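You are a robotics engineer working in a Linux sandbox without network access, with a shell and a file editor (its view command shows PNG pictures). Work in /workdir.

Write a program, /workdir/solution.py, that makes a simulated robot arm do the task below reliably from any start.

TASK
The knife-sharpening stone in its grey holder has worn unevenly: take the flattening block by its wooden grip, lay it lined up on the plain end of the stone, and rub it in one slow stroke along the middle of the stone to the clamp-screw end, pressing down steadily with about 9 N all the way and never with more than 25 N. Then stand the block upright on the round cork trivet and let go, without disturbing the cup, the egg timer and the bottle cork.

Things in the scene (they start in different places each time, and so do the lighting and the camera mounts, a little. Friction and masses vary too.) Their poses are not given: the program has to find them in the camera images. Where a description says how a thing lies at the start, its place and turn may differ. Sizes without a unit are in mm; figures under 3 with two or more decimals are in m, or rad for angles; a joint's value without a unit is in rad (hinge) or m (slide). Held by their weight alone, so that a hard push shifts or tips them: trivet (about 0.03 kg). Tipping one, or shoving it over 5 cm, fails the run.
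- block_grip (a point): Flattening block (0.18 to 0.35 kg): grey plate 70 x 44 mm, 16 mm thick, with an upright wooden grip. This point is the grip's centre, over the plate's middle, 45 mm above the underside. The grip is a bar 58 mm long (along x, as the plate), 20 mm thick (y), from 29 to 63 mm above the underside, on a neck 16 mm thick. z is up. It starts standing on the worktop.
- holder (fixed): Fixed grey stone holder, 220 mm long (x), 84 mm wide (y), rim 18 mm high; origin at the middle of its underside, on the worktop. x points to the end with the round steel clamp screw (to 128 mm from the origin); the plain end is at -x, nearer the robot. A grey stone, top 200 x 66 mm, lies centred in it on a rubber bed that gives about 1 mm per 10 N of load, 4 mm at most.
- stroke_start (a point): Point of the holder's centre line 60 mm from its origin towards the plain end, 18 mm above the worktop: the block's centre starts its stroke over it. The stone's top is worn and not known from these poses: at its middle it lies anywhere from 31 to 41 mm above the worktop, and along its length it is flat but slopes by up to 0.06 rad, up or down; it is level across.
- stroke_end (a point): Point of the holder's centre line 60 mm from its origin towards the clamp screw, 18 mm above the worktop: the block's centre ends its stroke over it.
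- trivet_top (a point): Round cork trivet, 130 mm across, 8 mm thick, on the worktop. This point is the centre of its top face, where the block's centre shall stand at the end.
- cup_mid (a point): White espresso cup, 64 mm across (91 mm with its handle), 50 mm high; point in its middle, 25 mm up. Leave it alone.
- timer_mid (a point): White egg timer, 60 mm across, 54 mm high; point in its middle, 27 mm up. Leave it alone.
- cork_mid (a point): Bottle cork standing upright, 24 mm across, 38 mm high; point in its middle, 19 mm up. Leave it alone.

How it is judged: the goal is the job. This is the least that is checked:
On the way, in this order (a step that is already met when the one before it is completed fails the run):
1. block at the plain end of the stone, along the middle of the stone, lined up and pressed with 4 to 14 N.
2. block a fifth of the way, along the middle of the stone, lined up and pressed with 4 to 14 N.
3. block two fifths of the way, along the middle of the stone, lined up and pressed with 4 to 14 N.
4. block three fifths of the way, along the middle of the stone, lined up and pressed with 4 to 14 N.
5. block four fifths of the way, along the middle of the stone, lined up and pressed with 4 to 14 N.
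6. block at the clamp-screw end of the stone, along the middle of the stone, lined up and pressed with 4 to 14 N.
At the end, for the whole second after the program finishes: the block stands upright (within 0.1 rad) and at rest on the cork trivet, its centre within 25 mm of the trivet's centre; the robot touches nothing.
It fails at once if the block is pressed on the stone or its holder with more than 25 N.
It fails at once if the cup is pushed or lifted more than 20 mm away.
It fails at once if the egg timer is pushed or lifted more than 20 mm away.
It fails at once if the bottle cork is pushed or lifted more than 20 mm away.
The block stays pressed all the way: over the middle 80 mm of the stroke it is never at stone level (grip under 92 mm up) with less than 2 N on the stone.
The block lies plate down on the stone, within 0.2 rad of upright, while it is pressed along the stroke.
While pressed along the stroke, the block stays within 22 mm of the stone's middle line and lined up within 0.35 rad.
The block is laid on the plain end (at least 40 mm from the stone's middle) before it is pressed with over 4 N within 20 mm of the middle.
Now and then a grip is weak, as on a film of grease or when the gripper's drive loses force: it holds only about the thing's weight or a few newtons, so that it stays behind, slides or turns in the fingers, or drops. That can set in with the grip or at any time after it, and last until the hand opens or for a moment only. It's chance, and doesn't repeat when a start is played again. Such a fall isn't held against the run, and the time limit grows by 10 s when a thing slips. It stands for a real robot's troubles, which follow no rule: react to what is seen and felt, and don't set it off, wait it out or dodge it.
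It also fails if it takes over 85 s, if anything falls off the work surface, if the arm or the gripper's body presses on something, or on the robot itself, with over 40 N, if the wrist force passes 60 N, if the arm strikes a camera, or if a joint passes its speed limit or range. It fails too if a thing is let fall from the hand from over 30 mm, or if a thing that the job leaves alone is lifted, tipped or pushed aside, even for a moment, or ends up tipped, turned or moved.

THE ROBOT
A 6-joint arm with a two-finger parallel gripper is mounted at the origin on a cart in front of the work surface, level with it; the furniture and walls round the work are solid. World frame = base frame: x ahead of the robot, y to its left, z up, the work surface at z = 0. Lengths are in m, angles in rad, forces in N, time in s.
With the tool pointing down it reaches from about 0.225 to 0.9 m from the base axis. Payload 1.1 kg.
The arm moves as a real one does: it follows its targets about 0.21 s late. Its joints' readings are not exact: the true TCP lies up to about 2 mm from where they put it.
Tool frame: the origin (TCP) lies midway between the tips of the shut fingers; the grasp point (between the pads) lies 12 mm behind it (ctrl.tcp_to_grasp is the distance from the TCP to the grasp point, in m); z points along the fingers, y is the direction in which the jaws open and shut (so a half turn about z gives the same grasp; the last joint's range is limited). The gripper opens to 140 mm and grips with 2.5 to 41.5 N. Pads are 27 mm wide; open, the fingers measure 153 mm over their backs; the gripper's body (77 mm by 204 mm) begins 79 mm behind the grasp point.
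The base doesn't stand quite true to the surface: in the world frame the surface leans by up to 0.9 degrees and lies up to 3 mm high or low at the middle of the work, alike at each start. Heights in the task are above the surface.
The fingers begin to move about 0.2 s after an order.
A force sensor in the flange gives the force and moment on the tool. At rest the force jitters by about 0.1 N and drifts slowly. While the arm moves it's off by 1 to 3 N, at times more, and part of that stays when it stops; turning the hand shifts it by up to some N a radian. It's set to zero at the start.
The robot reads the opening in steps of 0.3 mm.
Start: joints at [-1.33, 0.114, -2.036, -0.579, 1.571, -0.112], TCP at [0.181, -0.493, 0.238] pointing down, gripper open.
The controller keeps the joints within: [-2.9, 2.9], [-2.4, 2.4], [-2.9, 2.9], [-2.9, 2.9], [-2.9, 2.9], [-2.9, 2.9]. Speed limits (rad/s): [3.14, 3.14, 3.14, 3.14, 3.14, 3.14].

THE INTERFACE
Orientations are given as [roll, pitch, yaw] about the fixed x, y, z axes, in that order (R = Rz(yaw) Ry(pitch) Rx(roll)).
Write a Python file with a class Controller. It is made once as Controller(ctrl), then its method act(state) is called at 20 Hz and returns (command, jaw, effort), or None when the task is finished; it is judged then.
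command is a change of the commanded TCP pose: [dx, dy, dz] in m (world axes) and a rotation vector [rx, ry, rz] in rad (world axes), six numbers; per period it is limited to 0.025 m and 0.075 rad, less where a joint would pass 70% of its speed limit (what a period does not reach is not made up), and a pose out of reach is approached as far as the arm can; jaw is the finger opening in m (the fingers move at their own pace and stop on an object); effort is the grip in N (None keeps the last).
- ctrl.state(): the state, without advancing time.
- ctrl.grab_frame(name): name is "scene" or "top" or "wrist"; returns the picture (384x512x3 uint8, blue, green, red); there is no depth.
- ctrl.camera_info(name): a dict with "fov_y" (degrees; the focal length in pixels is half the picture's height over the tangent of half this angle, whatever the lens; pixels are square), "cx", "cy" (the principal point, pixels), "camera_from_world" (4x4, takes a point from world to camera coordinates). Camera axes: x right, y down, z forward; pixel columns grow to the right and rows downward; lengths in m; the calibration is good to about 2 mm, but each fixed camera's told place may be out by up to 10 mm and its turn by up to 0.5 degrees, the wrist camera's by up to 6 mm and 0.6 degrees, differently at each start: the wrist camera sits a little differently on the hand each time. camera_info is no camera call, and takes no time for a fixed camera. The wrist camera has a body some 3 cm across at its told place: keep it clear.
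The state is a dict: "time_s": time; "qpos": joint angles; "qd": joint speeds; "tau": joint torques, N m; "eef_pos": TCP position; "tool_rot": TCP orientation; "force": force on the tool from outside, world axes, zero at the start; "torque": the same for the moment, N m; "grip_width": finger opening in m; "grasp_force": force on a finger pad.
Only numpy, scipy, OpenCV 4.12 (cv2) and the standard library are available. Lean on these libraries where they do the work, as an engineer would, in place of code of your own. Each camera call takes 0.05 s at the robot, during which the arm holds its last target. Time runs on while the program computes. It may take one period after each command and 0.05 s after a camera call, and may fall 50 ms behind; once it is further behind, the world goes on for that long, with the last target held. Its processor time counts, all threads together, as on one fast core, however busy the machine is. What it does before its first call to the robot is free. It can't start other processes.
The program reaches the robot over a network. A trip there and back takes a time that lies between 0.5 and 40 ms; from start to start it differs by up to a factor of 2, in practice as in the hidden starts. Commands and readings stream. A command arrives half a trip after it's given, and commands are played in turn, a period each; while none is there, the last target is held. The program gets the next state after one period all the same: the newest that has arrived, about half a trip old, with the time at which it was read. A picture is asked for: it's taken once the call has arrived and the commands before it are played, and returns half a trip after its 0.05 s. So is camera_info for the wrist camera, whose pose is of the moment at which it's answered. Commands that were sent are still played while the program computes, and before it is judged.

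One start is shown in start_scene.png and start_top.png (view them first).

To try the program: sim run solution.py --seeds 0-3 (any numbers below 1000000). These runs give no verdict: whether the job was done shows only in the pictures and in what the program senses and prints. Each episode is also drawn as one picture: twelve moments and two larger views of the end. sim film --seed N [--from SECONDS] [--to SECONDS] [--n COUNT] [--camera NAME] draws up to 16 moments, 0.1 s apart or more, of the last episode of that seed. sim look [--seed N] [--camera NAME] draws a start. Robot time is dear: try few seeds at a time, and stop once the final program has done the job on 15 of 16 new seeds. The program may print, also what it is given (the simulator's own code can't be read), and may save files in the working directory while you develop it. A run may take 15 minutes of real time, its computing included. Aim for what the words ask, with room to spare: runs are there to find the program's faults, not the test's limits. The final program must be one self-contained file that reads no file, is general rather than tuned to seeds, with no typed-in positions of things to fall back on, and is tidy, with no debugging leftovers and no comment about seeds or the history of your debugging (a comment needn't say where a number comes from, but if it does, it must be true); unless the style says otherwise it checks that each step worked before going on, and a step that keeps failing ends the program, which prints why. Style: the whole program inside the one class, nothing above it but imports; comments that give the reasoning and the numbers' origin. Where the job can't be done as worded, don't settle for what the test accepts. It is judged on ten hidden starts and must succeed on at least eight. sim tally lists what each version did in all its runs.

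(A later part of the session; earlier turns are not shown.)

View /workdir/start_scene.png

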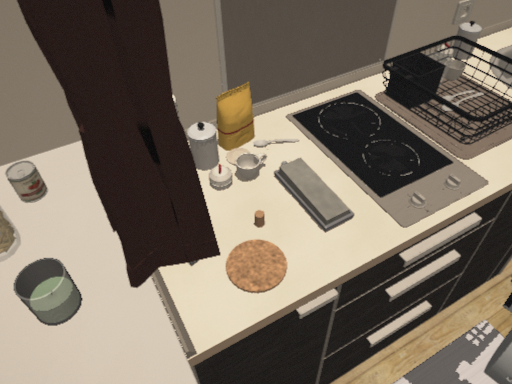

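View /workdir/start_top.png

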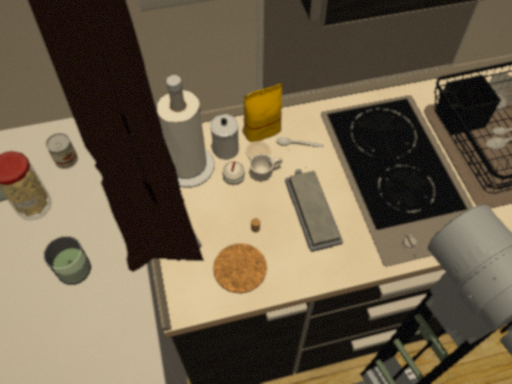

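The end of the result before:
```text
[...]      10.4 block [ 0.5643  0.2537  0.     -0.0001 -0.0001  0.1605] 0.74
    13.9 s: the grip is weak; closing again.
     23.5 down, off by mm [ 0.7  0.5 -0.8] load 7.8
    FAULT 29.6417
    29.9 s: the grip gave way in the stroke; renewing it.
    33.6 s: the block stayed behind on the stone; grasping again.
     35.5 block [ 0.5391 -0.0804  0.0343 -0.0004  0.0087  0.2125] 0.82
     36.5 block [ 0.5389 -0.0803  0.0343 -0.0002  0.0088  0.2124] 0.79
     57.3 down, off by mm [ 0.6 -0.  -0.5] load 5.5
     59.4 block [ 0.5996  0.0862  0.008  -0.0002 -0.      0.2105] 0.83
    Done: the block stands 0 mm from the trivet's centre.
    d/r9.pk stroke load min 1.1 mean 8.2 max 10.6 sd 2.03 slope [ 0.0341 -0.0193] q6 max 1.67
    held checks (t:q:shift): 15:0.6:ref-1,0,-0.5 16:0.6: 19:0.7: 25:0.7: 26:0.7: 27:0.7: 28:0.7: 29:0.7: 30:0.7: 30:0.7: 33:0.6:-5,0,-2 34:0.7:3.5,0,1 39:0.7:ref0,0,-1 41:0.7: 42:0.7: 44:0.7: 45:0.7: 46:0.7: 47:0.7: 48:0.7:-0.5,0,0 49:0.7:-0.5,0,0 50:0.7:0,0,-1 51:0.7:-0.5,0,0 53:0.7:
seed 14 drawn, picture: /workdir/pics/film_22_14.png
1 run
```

```bash
cd /workdir; python3 show.py d/r8.pk 3 26 31;python3 show.py d/r8.pk 2 46.6 48; echo; python3 show.py d/r9.pk 3 29.5 41;python3 show.py d/r9.pk 300 9 20 >/dev/null
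```

View /workdir/m.png

```text
26.07 stroke [551.1 -68.2  57.9] [-2.9  0.   7. ] L9.3 w19.7 g41.5
26.22 stroke [552.4 -68.2  57.9] [-3.   0.3  6.8] L9.1 w19.7 g41.5
26.37 stroke [553.7 -68.3  57.9] [-3.   0.4  7.3] L9.6 w19.7 g41.5
26.68 stroke/regrip [555.4 -67.8  56.9] [-0.9 -0.6  0.2] L2.5 w21.6 g0.2
26.83 stroke/regrip [556.  -67.5  57. ] [-0.5 -0.4  0.1] L2.4 w21.6 g0.3
26.98 stroke/regrip [556.3 -67.3  56.9] [-0.8 -1.1  1. ] L3.2 w21.6 g0.4
27.13 stroke/regrip [556.6 -67.2  56.6] [-0.3 -1.   1.4] L3.6 w21.6 g0.4
27.28 stroke/regrip [556.8 -67.2  56.2] [-0.5 -1.2  2. ] L4.3 w21.6 g0.5
27.43 stroke/regrip [557.  -67.2  55.8] [-0.5 -1.3  1.6] L3.8 w21.6 g0.6
27.58 stroke/regrip [557.1 -67.2  55.4] [-0.4 -1.4  1.6] L3.9 w21.6 g0.6
27.73 stroke/regrip [557.1 -67.2  55. ] [-0.4 -1.4  1.4] L3.7 w21.6 g0.6
27.88 stroke/regrip [557.2 -67.2  54.6] [-0.3 -1.4  1.9] L4.2 w21.6 g0.6
28.03 stroke/regrip [557.3 -67.2  54.3] [-0.3 -1.1  1.9] L4.1 w21.6 g0.6
28.18 stroke/regrip [557.3 -67.1  53.9] [-0.6 -0.9  1.9] L4.2 w21.6 g0.6
28.33 stroke/regrip [557.1 -67.1  53.4] [-0.3 -1.1  1.5] L3.8 w21.6 g0.5
28.48 stroke/regrip [556.9 -67.   52.9] [-0.  -1.2  1.9] L4.1 w21.6 g0.6
28.63 stroke/regrip [556.9 -67.   52.6] [-0.6 -0.6  2.8] L5.0 w21.6 g1.2
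28.78 stroke/regrip [556.9 -67.   52.4] [-1.3 -0.5  4.4] L6.7 w21.6 g2.0
28.93 stroke/regrip [556.9 -67.   52.2] [-2.5 -0.2  6.6] L8.9 w21.6 g2.9
29.08 stroke/regrip [557.  -67.   52.1] [-2.7 -0.4  7.2] L9.5 w21.6 g3.3
29.23 stroke/regrip [557.1 -67.1  52.1] [-1.3 -1.5  6.3] L8.5 w23.0 g2.9
29.38 stroke/regrip/close/close [557.3 -67.2  52.2] [ 0.3 -1.1  5.5] L7.7 w33.5 g2.6
29.53 stroke/regrip/close/close [557.3 -67.2  52.2] [ 0.3 -1.8  5.6] L7.8 w33.8 g2.6
29.68 stroke/regrip/close/close [557.4 -66.4  52.1] [-0.6  1.9  6.2] L8.5 w31.6 g3.0
29.83 stroke/regrip/close/close [557.5 -66.4  52.2] [ 0.2 -2.5  6.3] L8.6 w24.9 g3.4
29.98 stroke/regrip/close/close [557.5 -66.6  52.2] [-0.  -1.8  6. ] L8.2 w19.7 g41.9
30.13 stroke/regrip/close/close [557.5 -66.6  52.1] [-0.3 -2.1  6.5] L8.7 w19.7 g41.9
30.28 stroke [557.5 -66.6  52.2] [-0.4 -2.2  6.4] L8.7 w19.7 g41.9
30.52 stroke [557.5 -66.6  52.1] [-0.1 -2.2  6.6] L8.8 w19.7 g41.9
30.67 stroke [557.5 -66.6  52.1] [-0.5 -2.1  6.7] L8.9 w19.7 g41.9
30.82 stroke [557.5 -66.6  52.1] [-0.8 -1.8  7.4] L9.7 w19.7 g42.0
30.97 stroke [557.6 -66.6  52. ] [-2.5 -1.5  8.1] L10.4 w19.7 g42.3
46.60 stand_on_trivet/set_down/set_down/press [632.6 108.7  23.4] [ 0.1  0.4 -2.3] L-0.2 w19.7 g41.8
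46.70 stand_on_trivet/set_down/set_down/press [632.7 108.7  23.2] [-0.3  0.4 -1.1] L1.1 w19.7 g41.9
46.80 stand_on_trivet/set_down/set_down/press [632.8 108.7  23.2] [-0.5 -0.1  0.2] L2.3 w19.7 g41.9
46.90 stand_on_trivet/set_down/set_down/press [633.  108.7  23.1] [-1.1 -0.6  1.5] L3.6 w19.7 g42.0
47.00 stand_on_trivet/set_down/set_down/press [633.1 108.7  23.1] [-1.6 -0.7  3.2] L5.4 w19.7 g42.0
47.10 let_go/rest [633.1 108.7  23. ] [-1.7 -0.5  4.5] L6.6 w19.7 g42.0
47.20 let_go/rest [633.1 108.7  23.1] [-2.3 -0.6  4.8] L7.0 w19.7 g42.1
47.30 let_go/rest [633.1 108.4  23. ] [-0.7 -3.3  4.2] L6.3 w21.3 g2.1
47.40 let_go/rest [633.2 108.3  23.1] [ 0.5 -2.9  5.1] L7.2 w38.2 g2.3
47.50 let_go/rest [633.2 108.4  23.1] [ 0.3 -2.8  5.3] L7.4 w48.5 g2.4
47.60 let_go [633.  108.5  23.1] [ 0.8 -2.3  4.3] L6.4 w49.9 g2.0
47.70 let_go [632.9 108.7  23.1] [ 1.8 -1.7  2.4] L4.5 w49.9 g1.1
47.80 let_go [631.9 108.9  23.5] [ 0.6 -0.4  0.3] L2.5 w49.9 g0.0
47.90 let_go [631.5 108.9  27.3] [ 0.7  0.  -1.1] L1.1 w50.1 g0.0
48.00 let_go [631.3 108.9  34.7] [ 0.   0.3 -0.5] L1.6 w50.1 g0.0

29.59 stroke [534.2 -74.4  57.1] [-2.1  0.1  8.1] L9.6 w19.7 g41.5
29.74 stroke [535.5 -74.1  57.1] [-2.3  0.   7.8] L9.3 w19.7 g41.5
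30.04 stroke/regrip [536.4 -72.6  55.4] [ 0.4 -0.2 -0.3] L1.2 w21.3 g0.1
30.19 stroke/regrip [537.5 -72.1  55.7] [ 0.1 -0.4  0.1] L1.6 w21.6 g0.1
30.34 stroke/regrip [538.  -71.9  55.6] [-0.2 -0.1  0.2] L1.7 w21.6 g0.2
30.49 stroke/regrip [538.1 -71.8  55.1] [-0.2 -0.3  0.4] L1.9 w21.6 g0.2
30.64 stroke/regrip [538.4 -71.7  54.7] [ 0.8 -0.4  0.4] L1.9 w21.6 g0.2
30.79 stroke/regrip [538.5 -71.7  54.2] [ 0.8 -0.3  0.2] L1.8 w21.6 g0.1
30.94 stroke/regrip [538.6 -71.7  53.6] [0.7 0.3 0.5] L2.0 w21.6 g0.1
31.09 stroke/regrip [538.7 -71.7  53.1] [ 0.5 -0.3  0.7] L2.2 w21.6 g0.0
31.24 stroke/regrip [538.8 -71.7  52.6] [0.4 0.2 0.2] L1.7 w21.6 g0.0
31.39 stroke/regrip [538.7 -71.7  52.1] [ 0.5 -0.   0.2] L1.7 w21.6 g0.1
31.54 stroke/regrip [538.7 -71.7  51.7] [-0.1 -0.1  2.4] L4.0 w21.6 g1.1
31.69 stroke/regrip [538.8 -71.7  51.5] [-0.7  0.5  4.2] L5.7 w21.6 g2.0
31.84 stroke/regrip [539.  -71.8  51.2] [-1.   0.9  6. ] L7.5 w21.6 g2.9
31.99 stroke/regrip [539.1 -71.8  51.1] [-1.3  0.9  6.7] L8.3 w21.6 g3.3
32.14 stroke/regrip [539.2 -71.9  51.1] [-1.6  0.7  7.2] L8.7 w21.6 g3.6
32.29 stroke/regrip [539.3 -71.9  51. ] [-1.4  0.8  8.1] L9.6 w21.6 g3.8
32.44 stroke/regrip [539.4 -72.   51. ] [-0.1 -0.1  6.7] L8.2 w23.0 g3.3
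32.59 stroke/regrip/close/close [539.6 -72.   51.1] [0.5 0.1 6.1] L7.7 w33.5 g3.1
32.74 stroke/regrip/close/close [539.6 -72.   51.1] [0.7 0.1 6.3] L7.9 w33.8 g3.2
32.89 stroke/regrip/close/close [539.7 -71.6  51. ] [-0.4  2.5  6.9] L8.4 w31.6 g3.6
33.04 stroke/regrip/close/close [539.8 -71.8  51.1] [ 1.7 -1.3  6.4] L7.9 w24.9 g3.8
33.19 stroke/regrip/close/close [539.8 -72.   51.1] [ 1.3 -1.8  6.2] L7.7 w21.9 g3.6
33.34 stroke/regrip/close/close [539.8 -72.   51.1] [ 0.8 -1.6  6.2] L7.7 w21.6 g3.8
33.49 stroke [539.8 -72.   51. ] [ 0.7 -1.3  6.6] L8.1 w21.6 g3.9
33.79 let_go/rest [539.8 -72.   51. ] [ 0.2 -1.4  7.1] L8.6 w21.6 g4.0
33.94 let_go/rest [539.9 -72.   51. ] [ 0.3 -0.9  6.8] L8.3 w23.0 g3.7
34.09 let_go/rest [539.6 -71.3  50.7] [0.1 2.6 5.8] L7.4 w47.4 g2.7
34.24 let_go [539.6 -71.3  50.7] [0.1 1.9 5.2] L6.8 w51.5 g2.6
34.39 let_go [539.3 -71.3  51. ] [2.3 0.9 3.6] L5.1 w51.5 g1.8
34.54 let_go [536.8 -70.9  55.6] [ 0.2 -0.6 -0.7] L0.8 w51.5 g0.0
34.69 let_go [537.2 -71.   71.2] [-0.3  0.6  0. ] L1.6 w51.5 g0.0
34.84 let_go [537.9 -71.2  91.8] [ 0.3  0.6 -1.2] L0.3 w51.5 g0.0
34.99 let_go [538.2 -71.2 112.7] [-0.4  0.3 -1.2] L0.4 w51.5 g0.0
35.14 locate_block/look/rest [538.4 -71.3 129.4] [-0.2 -0.2  0.1] L1.6 w51.5 g0.0
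35.29 locate_block/look/rest [538.5 -71.3 137.1] [ 0.5  0.5 -0.9] L0.6 w51.5 g0.0
35.44 locate_block/look/rest [538.1 -71.2 138.4] [ 0.7 -0.1 -0.4] L1.2 w70.1 g0.0
35.67 grasp [538.2 -71.6 139.1] [ 0.8  0.1 -0.3] L1.2 w99.4 g0.0
35.82 grasp [538.3 -71.9 139.4] [ 0.5  0.2 -0.5] L1.1 w100.0 g0.0
35.97 grasp [538.6 -74.  140. ] [ 0.3  0.3 -0.2] L1.3 w81.4 g0.0
36.12 grasp/look/rest [539.1 -77.1 140.4] [ 0.6  0.6 -0. ] L1.5 w54.8 g0.0
36.27 grasp/look/rest [539.2 -78.5 140. ] [ 0.6  0.6 -0. ] L1.5 w52.1 g0.0
36.42 grasp/look/rest [539.1 -78.8 139.7] [0.6 0.7 0.1] L1.6 w52.1 g0.0
36.65 grasp [539.2 -78.8 139.7] [ 0.5  0.6 -0.3] L1.2 w52.1 g0.0
36.80 grasp [539.2 -78.8 138.8] [ 0.5  0.8 -0.3] L1.2 w52.1 g0.0
36.95 grasp [540.1 -79.1 134.7] [0.3 0.2 0.6] L2.2 w52.1 g0.0
37.10 grasp [539.5 -79.1 124.8] [ 0.8 -0.3 -0. ] L1.5 w52.1 g0.0
37.25 grasp [539.3 -79.2 112.1] [ 0.3 -0.1 -0.1] L1.4 w52.1 g0.0
37.40 grasp [539.2 -79.4  97.9] [0.9 0.4 0.3] L1.9 w52.1 g0.0
37.55 grasp [539.1 -79.5  84. ] [ 0.2 -0.4  0.8] L2.3 w52.1 g0.0
37.70 grasp [539.1 -79.5  71.7] [0.9 1.1 0.8] L2.3 w52.1 g0.0
37.85 grasp/rest [539.  -79.6  63. ] [0.6 0.1 0.3] L1.8 w52.1 g0.0
38.00 grasp/rest [539.  -79.7  59.1] [0.7 0.6 0. ] L1.6 w52.1 g0.0
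38.15 grasp/rest [539.3 -79.7  58.5] [1.  0.5 0.1] L1.6 w52.1 g0.0
38.30 grasp/rest [539.3 -79.7  58.2] [ 0.7  0.4 -0.1] L1.5 w52.1 g0.0
38.45 grasp/close/close [539.2 -79.7  58. ] [0.9 0.3 0.2] L2.8 w52.1 g0.0
38.60 grasp/close/close [539.1 -79.7  57.9] [0.6 0.4 0.4] L3.0 w52.1 g0.0
38.75 grasp/close/close [539.1 -79.7  57.9] [0.8 0.2 0.5] L3.1 w34.1 g0.0
38.90 grasp/close/close [539.1 -79.7  57.8] [0.8 0.1 0.3] L2.9 w23.0 g0.0
39.05 grasp/close/close [539.1 -79.7  57.8] [ 0.5 -0.1 -0. ] L2.6 w19.7 g41.5
39.20 grasp/close/close [539.1 -79.7  57.8] [ 0.7 -0.2  0.1] L2.7 w19.7 g41.5
39.43 lay_on_stone/press [539.1 -79.7  57.8] [ 0.9 -0.2  0.3] L2.9 w19.7 g41.5
39.58 lay_on_stone/press [539.1 -79.7  57.8] [ 0.5 -0.3  0.4] L3.0 w19.7 g41.5
39.73 lay_on_stone/press [539.2 -79.7  57.7] [ 0.1 -0.1  1.5] L4.1 w19.7 g41.5
39.88 lay_on_stone/press [539.4 -79.7  57.5] [-0.2  0.5  2.5] L5.1 w19.7 g41.5
40.03 lay_on_stone/press [539.5 -79.8  57.4] [-0.5  0.5  3.9] L6.5 w19.7 g41.5
40.18 lay_on_stone/press [539.6 -79.8  57.3] [-0.7  0.4  5. ] L7.6 w19.7 g41.5
40.33 lay_on_stone/press [539.6 -79.8  57.2] [-1.1  0.9  5.7] L8.3 w19.7 g41.5
40.48 stroke [539.7 -79.8  57.2] [-0.9  0.4  6. ] L8.5 w19.7 g41.5
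40.63 stroke [539.7 -79.8  57.1] [-0.8  0.7  6.2] L8.8 w19.7 g41.5
40.78 stroke [539.7 -79.8  57.1] [-1.1  0.6  6.4] L9.0 w19.7 g41.5
40.93 stroke [539.7 -79.8  57. ] [-0.7  0.7  7.3] L9.9 w19.7 g41.5
```

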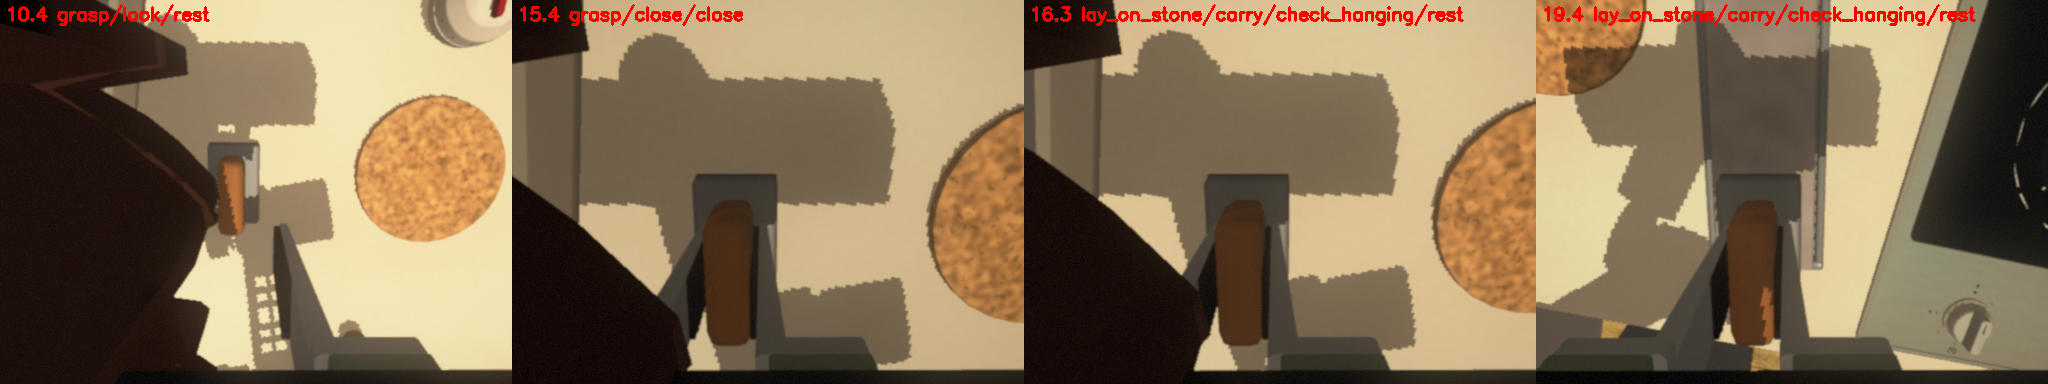

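```bash
cd /workdir; python3 - <<'E'
s=open('solution.py').read()
def rep(a,b):
    global s
    assert s.count(a)==1,(a,s.count(a)); s=s.replace(a,b)
a=s.index("    def let_go(");b=s.index("    # -------------------------------------------------------------------- motion")
s=s[:a]+'''    def let_go(self):
        """Open just a little until the hand has risen: tips resting on the plate would drag it."""
        if self.held is not None:
            self.est["block"] = self.block_values(self.block())
        self.held, self.width = None, 0.0
        self.jaw, self.effort = max(self.state["grip_width"], 0.020) + 0.006, self.GRIP
        yield from self.rest(0.4)
        yield from self.move(self.raised(self.target, 0.006))
        self.jaw += 0.020
        rise = max(self.LOOK_HEIGHT - self.target[2, 3], 0)
        yield from self.move(self.raised(self.target, rise), 0.15)
        self.jaw = 0.10  # out of the camera's way

'''+s[b:]
rep("width + 0.014, self.GRIP  # the tips","width + 0.012, self.GRIP  # the tips")
rep('''            yield from self.move(self.raised(self.target, 0.08))
''','''            if self.state["time_s"] > 72:  # the wide search takes about 11 of the 85 s
                raise self.Failure("the block is out of sight, with no time left to search")
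            yield from self.move(self.raised(self.target, 0.08))
''')
open('solution.py','w').write(s)
E
cat solution.py; awk 'length>100' solution.py
```

```text
import itertools
from types import SimpleNamespace

import cv2
import numpy as np
from scipy.optimize import least_squares
from scipy.spatial.transform import Rotation


class Controller:
    """Flatten the sharpening stone with one pressed stroke, then stand the block on the trivet.

    Three wrist pictures are fitted with the things' known outlines, which also calibrates the
    camera. The stroke runs under force control. The wrist camera watches the block in the hand;
    after a slip the block is gripped anew. The job is a generator that yields one command a period.
    Poses are 4x4 matrices; a block's pose is that of the middle of its underside.
    """

    DT = 0.05
    TRIES = 6
    # The free part of the worktop (x range, y range): from its front edge to the things kept at
    # the back, and from the hob to the wall. Only a search region.
    WORK = np.array([[0.37, 0.75], [-0.19, 0.31]])
    # Tall, solid things stand along the back; a gentle probe met them at x = 0.74.
    HAND_X_MAX = 0.735
    # Survey pictures (camera place, point looked at, direction of the picture's top). They are
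    # taken from the open side, to see under the curtain, and turned far from one another, so
    # that an error of the camera's mount can be told from the things' places.
    SURVEY = [((0.52, -0.22, 0.42), (0.55, 0.045), -1.5),
              ((0.45, 0.09, 0.46), (0.54, 0.06), 0.0),
              ((0.54, -0.04, 0.45), (0.55, 0.06), 1.3)]
    LENS_K1 = -0.03       # barrel distortion: the value at which the outlines fitted best
    CELL, MAP_MARGIN = 0.003, 0.12  # plan maps: cell size, and room for half a holder
    EDGE_POINTS = 48      # samples per outline
    FULL_EDGE = 0.3       # step in a cue (a log ratio) that counts as a clear edge
    GOOD_MATCH, SURE_MATCH = 0.6, 0.8  # share of an outline that must show; that ends a search
    BLOCK = ("bar", "plate")

    TRIVET_TOP = 0.008
    TIP_HEIGHT = 0.022    # pads cover the whole bar, and the tips stay 6 mm clear of the plate
    CARRY_HEIGHT = 0.070  # clears the egg timer (54 mm), the tallest thing on the way
    LOOK_HEIGHT = 0.140   # TCP height for a close look; clears a block standing on the stone
    GRIP = 41.5
    SLIP = 0.0045         # a sound grip gives by up to 3 mm under the stroke's load
    WEIGHT = 2.6          # the middle of the block's range; off by 0.85 N at most

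    HALF_STROKE = 0.060
    PRESS = 9.0
    STROKE_SPEED = 0.009
    # m/s per N. On the 10 N/mm bed that is at most 3.5 rad/s, stable with the arm's 0.21 s lag.
    FORCE_GAIN = 0.00035

    class Setback(Exception):
        """The block is not held as it should be: let go, find it and grasp it again."""

    class Failure(Exception):
        """The job can't be finished."""

    def __init__(self, ctrl):
        self.ctrl = ctrl
        self.state = ctrl.state()
        self.target = self.tool()
        info = ctrl.camera_info("wrist")
        self.mount = np.array(info["camera_from_world"]) @ self.target  # camera from tool
        focal = 384 / 2 / np.tan(np.radians(info["fov_y"]) / 2)
        self.K = np.array([[focal, 0, info["cx"]], [0, focal, info["cy"]], [0, 0, 1]])
        self.jaw, self.effort = 0.14, self.GRIP
        self.held = None        # pose of the block in the tool frame, while it is in the hand
        self.sighting = None    # how far from there the camera saw it just after the grasp
        self.width = 0.0        # finger opening on the grip
        self.tare = np.zeros(3)  # force reading with the block hanging free
        self.begun = self.rubbed = False
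        self.build_model()
        self.job = self.run()

    def act(self, state):
        self.state = state
        try:
            return next(self.job, None)
        except self.Failure as why:
            print(f"Stopped: {why}.")
            return None

    # ------------------------------------------------------------------- the job

    def run(self):
        yield from self.survey()
        for _ in range(self.TRIES):
            try:
                square = yield from self.grasp()
                if not self.rubbed:
                    yield from self.lay_on_stone(square)
                    yield from self.stroke()
                yield from self.stand_on_trivet()
            except self.Setback as why:
                print(f"{self.state['time_s']:.1f} s: {why}; grasping again.")
            yield from self.let_go()
            yield from self.locate_block()
            miss = np.linalg.norm(self.est["block"][:2] - self.est["trivet"])
            if self.rubbed and miss < 0.015 and np.abs(self.est["block"][3:5]).max() < 0.07:
                print(f"Done: the block stands {miss * 1000:.0f} mm from the trivet's centre.")
                return
        raise self.Failure(f"the block was not handled properly in {self.TRIES} grasps")

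    def survey_views(self):
        views = []
        for eye, spot, top in self.SURVEY:
            z = np.append(spot, 0) - eye
            z /= np.linalg.norm(z)
            x = np.cross(z, (np.cos(top), np.sin(top), 0))
            x /= np.linalg.norm(x)
            camera = np.vstack([np.column_stack([x, np.cross(z, x), z, eye]), (0, 0, 0, 1)])
            yield from self.move(camera @ self.mount, 0.35)
            views.append((yield from self.look()))
        return views

    def survey(self):
        for _ in range(2):
            views = yield from self.survey_views()
            missing = self.find_scene(views)
            if not missing:
                return
        raise self.Failure("could not find the " + " or the ".join(missing))

    def locate_block(self):
        """Find the block where it was left; if it is not under the hand, look everywhere."""
        if self.find_block([(yield from self.look())], self.est["block"][:2]) < self.GOOD_MATCH:
            if self.state["time_s"] > 72:  # the wide search takes about 11 of the 85 s
                raise self.Failure("the block is out of sight, with no time left to search")
            yield from self.move(self.raised(self.target, 0.08))
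            if self.find_block((yield from self.survey_views())) < self.GOOD_MATCH:
                raise self.Failure("the block is nowhere to be seen standing upright")

    def plan_grasp(self):
        """Tool pose in the block's frame, and whether it is the square grasp of the stroke.

        That one has the hand upright and the pads on the bar's sides. Near the back of the
        worktop the hand leans away instead, or takes the bar by its ends.
        """
        block = self.frame("block")
        options = []
        for across, lean in ((0, 0), (0, 0.25), (1, 0.25), (0, 0.45), (1, 0.45)):
            turn = across * np.pi / 2
            if np.cos(self.yaw_of(block) + turn) < 0:  # the same grasp, mid-range for the wrist
                turn += np.pi
            height = self.TIP_HEIGHT + 0.0135 * np.sin(lean)  # a leaning pad's corner hangs lower
            grasp = self.pose((0, 0, height), (np.pi, -lean, turn))
            excess = max(self.extent(block @ grasp) - self.HAND_X_MAX, 0)
            options.append((excess, grasp, 0.058 if across else 0.020, lean == 0))
        return min(options, key=lambda option: option[0])[1:]

    def grasp(self):
        grasp, width, square = self.plan_grasp()
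        self.jaw = width + 0.032
        above = self.frame("block") @ grasp
        yield from self.move(self.raised(above, self.LOOK_HEIGHT - above[2, 3]))
        # A look from here cancels what the joints' readings are out by at this place. If the
        # curtain is in the way, the earlier estimate stands.
        earlier = self.est["block"]
        if self.fit_block([(yield from self.look())]) < self.GOOD_MATCH:
            self.est["block"] = earlier
        self.target = self.tool()
        yield from self.move(self.frame("block") @ grasp, 0.1, guard=True)
        self.tare = (yield from self.rest()) - (0, 0, self.WEIGHT)
        yield from self.close(width, self.step)
        if self.weak():
            self.jaw, self.width = width + 0.016, 0.0
            print(f"{self.state['time_s']:.1f} s: the grip is weak; closing again.")
            yield from self.rest()
            yield from self.close(width, self.step)
        self.held = np.linalg.inv(grasp)
        steps = np.arange(-3, 3.1, 0.5) / 1000
        self.sighting = self.bar_shift(self.snap(), self.held, steps, steps, steps)
        return square

    def close(self, width, hold):
        """Shut the fingers, slowly for the last part; hold() makes each period's arm command."""
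        self.width = 0.0
        for opening in np.linspace(width + 0.012, width - 0.004, 8):
            self.jaw = opening
            yield from hold()
        self.jaw, self.effort = 0.0, self.GRIP
        for _ in range(10):
            yield from hold()
        if abs(self.state["grip_width"] - width) > 0.003:
            raise self.Setback("the fingers did not close on the grip")
        self.width = width

    def carry(self, goal):
        """Take the block to just above a goal pose. A slipping block is put down at once."""
        start = self.block()
        yield from self.move_block(self.raised(start, 0.010), 0.03)
        yield from self.check_hanging(start)
        near = np.linalg.norm((goal - start)[:2, 3]) < 0.02
        height = goal[2, 3] + 0.012 if near else self.CARRY_HEIGHT
        yield from self.move_block(self.raised(start, height - start[2, 3]), 0.15)
        yield from self.move_block(self.raised(goal, height - goal[2, 3]), 0.25)
        yield from self.check_hanging(goal)

    def check_hanging(self, below):
        yield from self.rest(0.3)
        if self.slipped():
            # A grip that slides can't feel the surface, so the block is let go just above it.
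            yield from self.move_block(self.raised(below, 0.004), 0.08, guard=True)
            yield from self.rest(0.2)
            raise self.Setback("the grip did not hold")

    def set_down(self, goal, force):
        """Come to a few mm above the surface, zero the force there and feel the rest of the way."""
        yield from self.move_block(self.raised(goal, 0.006), 0.08, guard=True)
        self.tare = yield from self.rest()
        yield from self.press(force)

    def lay_on_stone(self, square):
        stone, block = self.frame("stone"), self.block()
        along, across, _ = self.apply(np.linalg.inv(stone), block[:3, 3])
        lined_up = abs(np.sin(self.yaw_of(block) - self.yaw_of(stone))) < 0.2
        if self.begun and square and lined_up and abs(along) < 0.08 and abs(across) < 0.012:
            yield from self.press(self.PRESS)  # a stroke that was interrupted goes on from here
            return
        # The block is the same both ways round: turn it the way that keeps the wrist mid-range.
        goals = [stone @ self.pose((-self.HALF_STROKE, 0, 0), (0, 0, turn)) for turn in (0, np.pi)]
        goal = max(goals, key=lambda T: (T @ np.linalg.inv(self.held))[0, 0])
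        yield from self.carry(goal)
        yield from self.set_down(goal, self.PRESS if square else 4.0)
        if not square:
            raise self.Setback("the stroke needs a square grasp")

    def stroke(self):
        """Slide the block to the far end at the set force, looking at it every second."""
        self.begun = True
        from_world = np.linalg.inv(self.frame("holder"))
        pictured_slope = self.est["stone"][1]
        speed, regripped, path = 0.0, False, []
        began = looked = self.state["time_s"]
        while (place := self.apply(from_world, self.block()[:3, 3]))[0] < self.HALF_STROKE:
            now, error = self.state["time_s"], abs(self.load() - self.PRESS)
            if now - began > 30:
                raise self.Setback("the stroke made no headway")
            if self.weak() or now - looked > (1.0 if error < 3 else 0.3):
                if self.slipped():
                    self.est["stone"][1] = pictured_slope  # the hand's path was not the block's
                    if regripped or abs(self.held[0, 3]) > 0.012:
                        raise self.Setback("the block stayed behind on the stone")
                    yield from self.regrip()
                    speed, regripped = 0.0, True
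                looked = self.state["time_s"]
            # Drag bends the arm downwards, so speed is gained gently, and given up whenever the
            # force strays, to let the force loop catch up.
            speed = min(speed + 0.006 * self.DT, self.STROKE_SPEED * np.clip((4 - error) / 2, 0, 1))
            target = self.target
            if not regripped:  # in open fingers the block has settled flat by itself
                path.append(self.apply(from_world, (self.tool() @ self.held)[:3, 3]))
                path[-1][2] += self.load() * 1e-4  # the bed gives 1 mm per 10 N
                target = self.follow_slope(np.array(path))
            heading = self.frame("stone")[:3, :3] @ (1, np.clip(-place[1] / 0.02, -0.3, 0.3), 0)
            yield from self.press_step(self.PRESS, heading * speed, target)
        yield from self.press(self.PRESS)
        self.rubbed = True

    def follow_slope(self, path):
        """The target, turned a little about the block's underside towards lying flat.

        The pictures give the stone's slope to about 0.02 rad; the block's path soon does better.
        """
        if np.ptp(path[:, 0]) > 0.02:
            slope = np.clip(np.polyfit(path[:, 0], path[:, 2], 1)[0], -0.07, 0.07)
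            self.est["stone"][1] += np.clip(slope - self.est["stone"][1], -5e-4, 5e-4)
        block = self.block()
        turn = np.cross(block[:3, 2], self.frame("stone")[:3, 2])
        block[:3, :3] = Rotation.from_rotvec(0.05 * turn).as_matrix() @ block[:3, :3]
        return block @ np.linalg.inv(self.held)

    def regrip(self):
        """Open and shut the hand after a slip, while the fingertips keep the plate pressed."""
        print(f"{self.state['time_s']:.1f} s: the grip gave way in the stroke; renewing it.")
        plate = self.target[2, 3] - (np.linalg.inv(self.held)[2, 3] - 0.016)
        for _ in range(round(6 / self.DT)):
            if self.load() > self.PRESS - 2:
                self.effort = 2.5  # a grip that holds again must be eased for the pads to slide
            gap = self.target[2, 3] - plate
            if gap < 0.002 and self.load() > self.PRESS:
                break
            yield from self.press_step(self.PRESS + (4 if gap > 0.002 else 2))
        width = self.width
        self.jaw, self.effort = width + 0.012, self.GRIP  # the tips stay on the 44 mm plate
        for _ in range(8):
            yield from self.press_step(self.PRESS)
        yield from self.close(width, lambda: self.press_step(self.PRESS))
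        self.slipped()  # takes note of how far the fingers went down

    def stand_on_trivet(self):
        """Any turn will do there: the least one that keeps the hand clear of the back."""
        centre = self.frame("trivet") @ self.pose((0, 0, self.TRIVET_TOP))
< truncated lines 295-543 >
...     def polygon(solid):
            other, points = self.solids[solid][:2]
            return self.project(camera @ self.frame(other, est), points).astype(np.float32)

        def depth_in(solid, px):
            hull = cv2.convexHull(polygon(solid))
            return np.array([cv2.pointPolygonTest(hull, p, True) for p in px.tolist()])

        flat = polygon(name)
        ring = cv2.convexHull(flat, returnPoints=False).ravel()
        ring = np.append(ring, ring[0])
        sides = np.diff(flat[ring], axis=0)
        lengths = np.linalg.norm(sides, axis=1)
        along = np.append(0, np.cumsum(lengths))
        stops = (np.arange(self.EDGE_POINTS) + 0.5) * along[-1] / self.EDGE_POINTS
        side = np.searchsorted(along, stops) - 1
        points = np.column_stack([np.interp(stops, along, c) for c in corners[ring].T])
        px = self.project(camera @ self.frame(frame, est), points)
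        normals = sides[side][:, ::-1] * (1, -1) / lengths[side, None]
        keep = self.sample(view.clear, px[None])[0] > 0.99
        for hider in hiders:
            keep &= depth_in(hider, px) < -1.5
        if name == "stone":
            # Its top is darker than the worktop, but lighter than its own sides and the holder.
            depth = depth_in("holder", px)
            normals[depth > 0] *= -1
            keep &= (depth < 0) | (depth > 2)
        return points[keep], px[keep], normals[keep]

    def contrast(self, view, name, px, normals):
        """Step of the solid's cue across its outline, inside less outside."""
        def step(cue):
            return self.sample(cue, px - 1.2 * normals) - self.sample(cue, px + 1.2 * normals)

        own = step(view.cues[self.solids[name][2]])
        if name != "plate":
            return own
        # Against cork the plate stands out by being grey, not by being dark.
        on_cork = self.sample(view.cues["wood"], px + 2.5 * normals) > 0.25
        return np.where(on_cork, -step(view.cues["wood"]), own)

    def match(self, views, names, est=None, shifts=np.zeros((1, 3))):
        """How much of the solids' outlines shows in the pictures (0 to 1), for each world shift."""
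        total, count = np.zeros(len(shifts)), 0
        for view, name in itertools.product(views, names):
            points, px, normals = self.outline(view, name, est)
            if len(px):
                moved = self.apply(self.frame(self.solids[name][0], est), points) + shifts[:, None]
                step = self.contrast(view, name, self.project(self.camera(view, est), moved), normals)
                total += np.clip(step / self.FULL_EDGE, -0.5, 1).sum(axis=1)
                count += len(px)
        return total / max(count, self.EDGE_POINTS / 2)

    def fit(self, views, names, unknowns, ranges, prior=None):
        """Adjust the unknowns until the outlines lie on the pictures' edges. Each round looks for
        the edges within the given range (px) of where the last round put them."""
        prior = {**self.prior, **(prior or {})}
        mean, spread = (np.concatenate([prior[u][i] for u in unknowns]) for i in (0, 1))
        cuts = np.cumsum([len(self.est[u]) for u in unknowns])[:-1]
        frames = {self.solids[name][0] for name in names}

        def unpack(x):
            return {**self.est, **dict(zip(unknowns, np.split(x, cuts)))}

        for reach in ranges:
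            offsets = np.arange(-reach, reach + 0.1, 0.25)
            edges = []
            for (i, view), name in itertools.product(enumerate(views), names):
                points, px, normals = self.outline(view, name)
                if not len(px):
                    continue
                step = self.contrast(view, name, px + offsets[:, None, None] * normals, normals)
                best = np.argmax(step * (1 - 0.3 * (offsets[:, None] / reach) ** 2), axis=0)
                good = (step.max(axis=0) > self.FULL_EDGE / 3) & (np.abs(offsets[best]) < reach)
                target = (px * normals).sum(axis=1) + offsets[best]
                edges.append((i, name, points[good], normals[good], target[good]))

            def residuals(x):
                est = unpack(x)
                cameras = [self.camera(view, est) for view in views]
                placed = {frame: self.frame(frame, est) for frame in frames}
                out = [(x - mean) / spread]
                for i, name, points, normals, target in edges:
                    frame, _, cue, _ = self.solids[name]
                    px = self.project(cameras[i] @ placed[frame], points)
                    miss = (px * normals).sum(axis=1) + est["fringe"][int(cue == "dark")] - target
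                    # Cauchy loss on the edges alone: a shadow's edge must not pull the fit.
                    out.append(np.sign(miss) * np.sqrt(np.log1p((3 * miss / reach) ** 2)) * reach / 3)
                return np.concatenate(out)

            start = np.concatenate([self.est[u] for u in unknowns])
            self.est = unpack(least_squares(residuals, start, x_scale="jac", max_nfev=5).x)

    def plan_map(self, views, layers, height):
        """Pictures' layers projected on a level plane over the work area, averaged."""
        origin = self.WORK[:, 0] - self.MAP_MARGIN
        size = np.round((np.ptp(self.WORK, axis=1) + 2 * self.MAP_MARGIN) / self.CELL).astype(int)
        plane = np.array([[self.CELL, 0, origin[0]], [0, self.CELL, origin[1]],
                          [0, 0, height], [0, 0, 1]])
        total, weight = 0, 0
        for view, layer in zip(views, layers):
            H = self.camera(view) @ self.frame("table") @ plane
            warped, seen = (cv2.warpPerspective(a, H, tuple(size), flags=cv2.INTER_LINEAR
                                                | cv2.WARP_INVERSE_MAP) for a in (layer, view.clear))
            total, weight = total + warped * seen, weight + seen
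        return total / np.maximum(weight, 1)

    def peak(self, score):
        """Highest value of a map within the work area, and its place."""
        margin = round(self.MAP_MARGIN / self.CELL)
        _, value, _, cell = cv2.minMaxLoc(score[margin:-margin, margin:-margin])
        return value, self.WORK[:, 0] + np.array(cell) * self.CELL

    def blob_score(self, wood, radius, ring):
        """Wood within the radius less wood in a ring around it."""
        n = int((radius + ring) / self.CELL)
        r = np.hypot(*np.mgrid[-n:n + 1, -n:n + 1]) * self.CELL
        inside, around = r <= radius, (r > radius) & (r <= radius + ring)
        return cv2.filter2D(wood, -1, inside / inside.sum() - around / around.sum())

    @staticmethod
    def wood_layer(view):
        # Cork and wood read 0.4 or more in the pictures, tinted shadows under 0.2.
        return np.clip((view.cues["wood"] - 0.15) / 0.2, 0, 1)

    def best_pose(self, views, names, thing, guesses, span):
        """Try each guess of a thing's unknowns, shifted about within the span; keep the best."""
        steps = np.arange(-span, span + 1e-6, 0.0015)
        shifts = np.array(list(itertools.product(steps, steps, [0])))
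        best = (-np.inf, None)
        for guess in guesses:
            value = np.array(guess, float)
            score = self.match(views, names, {**self.est, thing: value}, shifts)
            value[:2] += shifts[score.argmax(), :2]
            best = max(best, (score.max(), value), key=lambda pair: pair[0])
        self.est[thing] = best[1]
        return best[0]

    def find_trivet(self, views):
        wood = self.plan_map(views, map(self.wood_layer, views), self.TRIVET_TOP / 2)
        self.est["trivet"] = self.peak(self.blob_score(wood, 0.065, 0.015))[1]
        # Its round, lone outline can't be mistaken, so it gives the first camera calibration.
        self.fit(views, ["trivet"], ["trivet", "mount"], (12, 4))

    def find_holder(self, views):
        """The rectangle whose four sides are all darker within. The screw is at the far end."""
        darks = [self.plan_map([v], [v.cues["dark"]], 0.016) for v in views]
        seen = [cv2.erode((d != 0).astype(np.float32), np.ones((5, 5))) for d in darks]
        gradients = [[cv2.Sobel(d, -1, *axis) / 4 * s for axis in ((1, 0), (0, 1))]
                     for d, s in zip(darks, seen)]
        count = np.maximum(sum(seen), 1)
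        size = count.shape[::-1]
        best = (-np.inf, None, None)
        for yaw in np.arange(-np.pi / 2, np.pi / 2, 0.06):
            score = 0
            for quarter, (distance, length) in enumerate([(0.110, 0.084), (0.042, 0.220)] * 2):
                nx, ny = np.cos(yaw + quarter * np.pi / 2), np.sin(yaw + quarter * np.pi / 2)
                edge = sum(cv2.dilate(np.clip(-(gx * nx + gy * ny), 0, self.FULL_EDGE),
                                      np.ones((3, 3))) for gx, gy in gradients) / count
                side = 0
                for t in np.linspace(-0.42, 0.42, 8) * length:
                    shift = np.array([nx * distance - ny * t, ny * distance + nx * t]) / self.CELL
                    side = side + cv2.warpAffine(edge, np.c_[np.eye(2), -shift], size,
                                                 flags=cv2.INTER_NEAREST)
                score = score + np.sqrt(side)
            best = max(best, (*self.peak(score), yaw), key=lambda found: found[0])
        _, place, yaw = best
        self.best_pose(views, ["holder"], "holder",
                       [(*place, yaw + d) for d in np.arange(-0.06, 0.061, 0.015)], 0.009)
        self.fit(views, ["holder", "trivet"], ["holder", "trivet", "mount", "table"], (4,))
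        self.best_pose(views, ["stone"], "stone", itertools.product(
            np.arange(0.031, 0.042, 0.0025), np.arange(-0.06, 0.061, 0.02)), 0)

    def block_values(self, T):
        """The block's unknowns for a world pose."""
        T = np.linalg.inv(self.frame("table")) @ T
        return np.append(T[:3, 3], Rotation.from_matrix(T[:3, :3]).as_euler("xyz"))

    def standing(self, place, yaw):
        """The unknowns of a block that stands here: on the stone, the trivet or the worktop."""
        stone = self.frame("stone")
        along, across, _ = self.apply(np.linalg.inv(self.frame("holder")),
                                      self.apply(self.frame("table"), np.append(place, 0)))
        if abs(along) < 0.100 and abs(across) < 0.033:
            turn = yaw - self.est["holder"][2]
            return self.block_values(stone @ self.pose((along, across, 0), (0, 0, turn)))
        on_trivet = np.linalg.norm(place - self.est["trivet"]) < 0.065
        return np.array([*place, self.TRIVET_TOP * on_trivet, 0, 0, yaw])

    def block_match(self, views):
        """On the stone the grey plate may hardly show; then a clear bar will do."""
        return max(self.match(views, self.BLOCK)[0], self.match(views, ["bar"])[0] - 0.12)

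    def fit_block(self, views):
        """Refine the pose of a block that stands flat or, if that fits clearly worse, leans on an
        edge. Returns how well it fits."""
        flat = self.standing(self.est["block"][:2], self.est["block"][5])
        self.best_pose(views, self.BLOCK, "block", [flat], 0.0045)
        self.fit(views, self.BLOCK, ["block"], (3, 2), {"block": (flat, self.prior["block"][1])})
        quality, upright = self.block_match(views), self.est["block"]
        if quality < self.SURE_MATCH:
            loose = [1, 1, 0.004, 0.1, 0.1, 1]
            self.fit(views, self.BLOCK, ["block"], (8, 4, 2), {"block": (flat, loose)})
            leaning = self.block_match(views)
            if leaning > quality + 0.12:
                return leaning
            self.est["block"] = upright
        return quality

    def block_places(self, views):
        """Where to try the block, and within what span: on the strongest patches of wood, at the
        worktop's level and at the stone's, then all over the trivet, where wood doesn't show."""
        layers = [self.wood_layer(view) for view in views]
        for view, layer in zip(views, layers):
            rim = self.project(self.camera(view) @ self.frame("trivet"), self.solids["trivet"][1])
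            cv2.fillConvexPoly(layer, cv2.convexHull(rim.astype(np.int32)), 0)
        for level in (0, self.est["stone"][0]):
            score = self.blob_score(self.plan_map(views, layers, level + 0.045), 0.024, 0.025)
            for _ in range(2):
                place = self.peak(score)[1]
                yield place, 0.015
                cell = (place - self.WORK[:, 0] + self.MAP_MARGIN) / self.CELL
                cv2.circle(score, np.round(cell).astype(int), int(0.04 / self.CELL), 0, -1)
        yield self.est["trivet"], 0.054

    def find_block(self, views, left_at=None):
        """Search for the block's outline; returns how well the best pose fits."""
        best = (-np.inf, None)
        first = [] if left_at is None else [(left_at, 0.012)]
        for place, span in itertools.chain(first, self.block_places(views)):
            guesses = [self.standing(place, yaw) for yaw in np.arange(0, np.pi, np.pi / 20)]
            self.best_pose(views, self.BLOCK, "block", guesses, span)
            best = max(best, (self.fit_block(views), self.est["block"]), key=lambda pair: pair[0])
            if best[0] > self.SURE_MATCH:
                break
        self.est["block"] = best[1]
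        return best[0]

    def bar_shift(self, view, held, xs, ys, zs):
        """By how much (tool frame) the bar is off a pose in the hand, among the shifts offered.

        The plate is left out: in the hand's shadow it is hard to tell from the stone. Shifts are
        given a small cost, so that a hidden or faint outline reads as no shift.
        """
        shifts = np.stack(np.meshgrid(xs, ys, zs), axis=-1).reshape(-1, 3)
        est = {**self.est, "block": self.block_values(view.tool @ held)}
        score = self.match([view], ["held bar"], est, shifts @ view.tool[:3, :3].T)
        size = np.linalg.norm(shifts, axis=1)
        best = np.argmax(score - 0.05 * np.minimum(size / 0.005, 1) - size)
        return shifts[best] * (score[best] > 0.5)

    def find_scene(self, views):
        """Find each thing, then adjust all together. Returns those that don't fit the pictures."""
        self.build_model()
        self.find_trivet(views)
        self.find_holder(views)
        self.find_block(views)
        self.fit(views, ["trivet", "holder", "stone", *self.BLOCK], list(self.prior), (3, 2))
        # The trivet's rim is a weak edge: about 0.7 of a full one in dull light.
        needs = (("trivet", ["trivet"], 0.4), ("holder", ["holder"], self.GOOD_MATCH),
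                 ("block", self.BLOCK, self.GOOD_MATCH))
        return [thing for thing, names, least in needs if self.match(views, names)[0] < least]
                step = self.contrast(view, name, self.project(self.camera(view, est), moved), normals)
                    out.append(np.sign(miss) * np.sqrt(np.log1p((3 * miss / reach) ** 2)) * reach / 3)
                                                | cv2.WARP_INVERSE_MAP) for a in (layer, view.clear))
```

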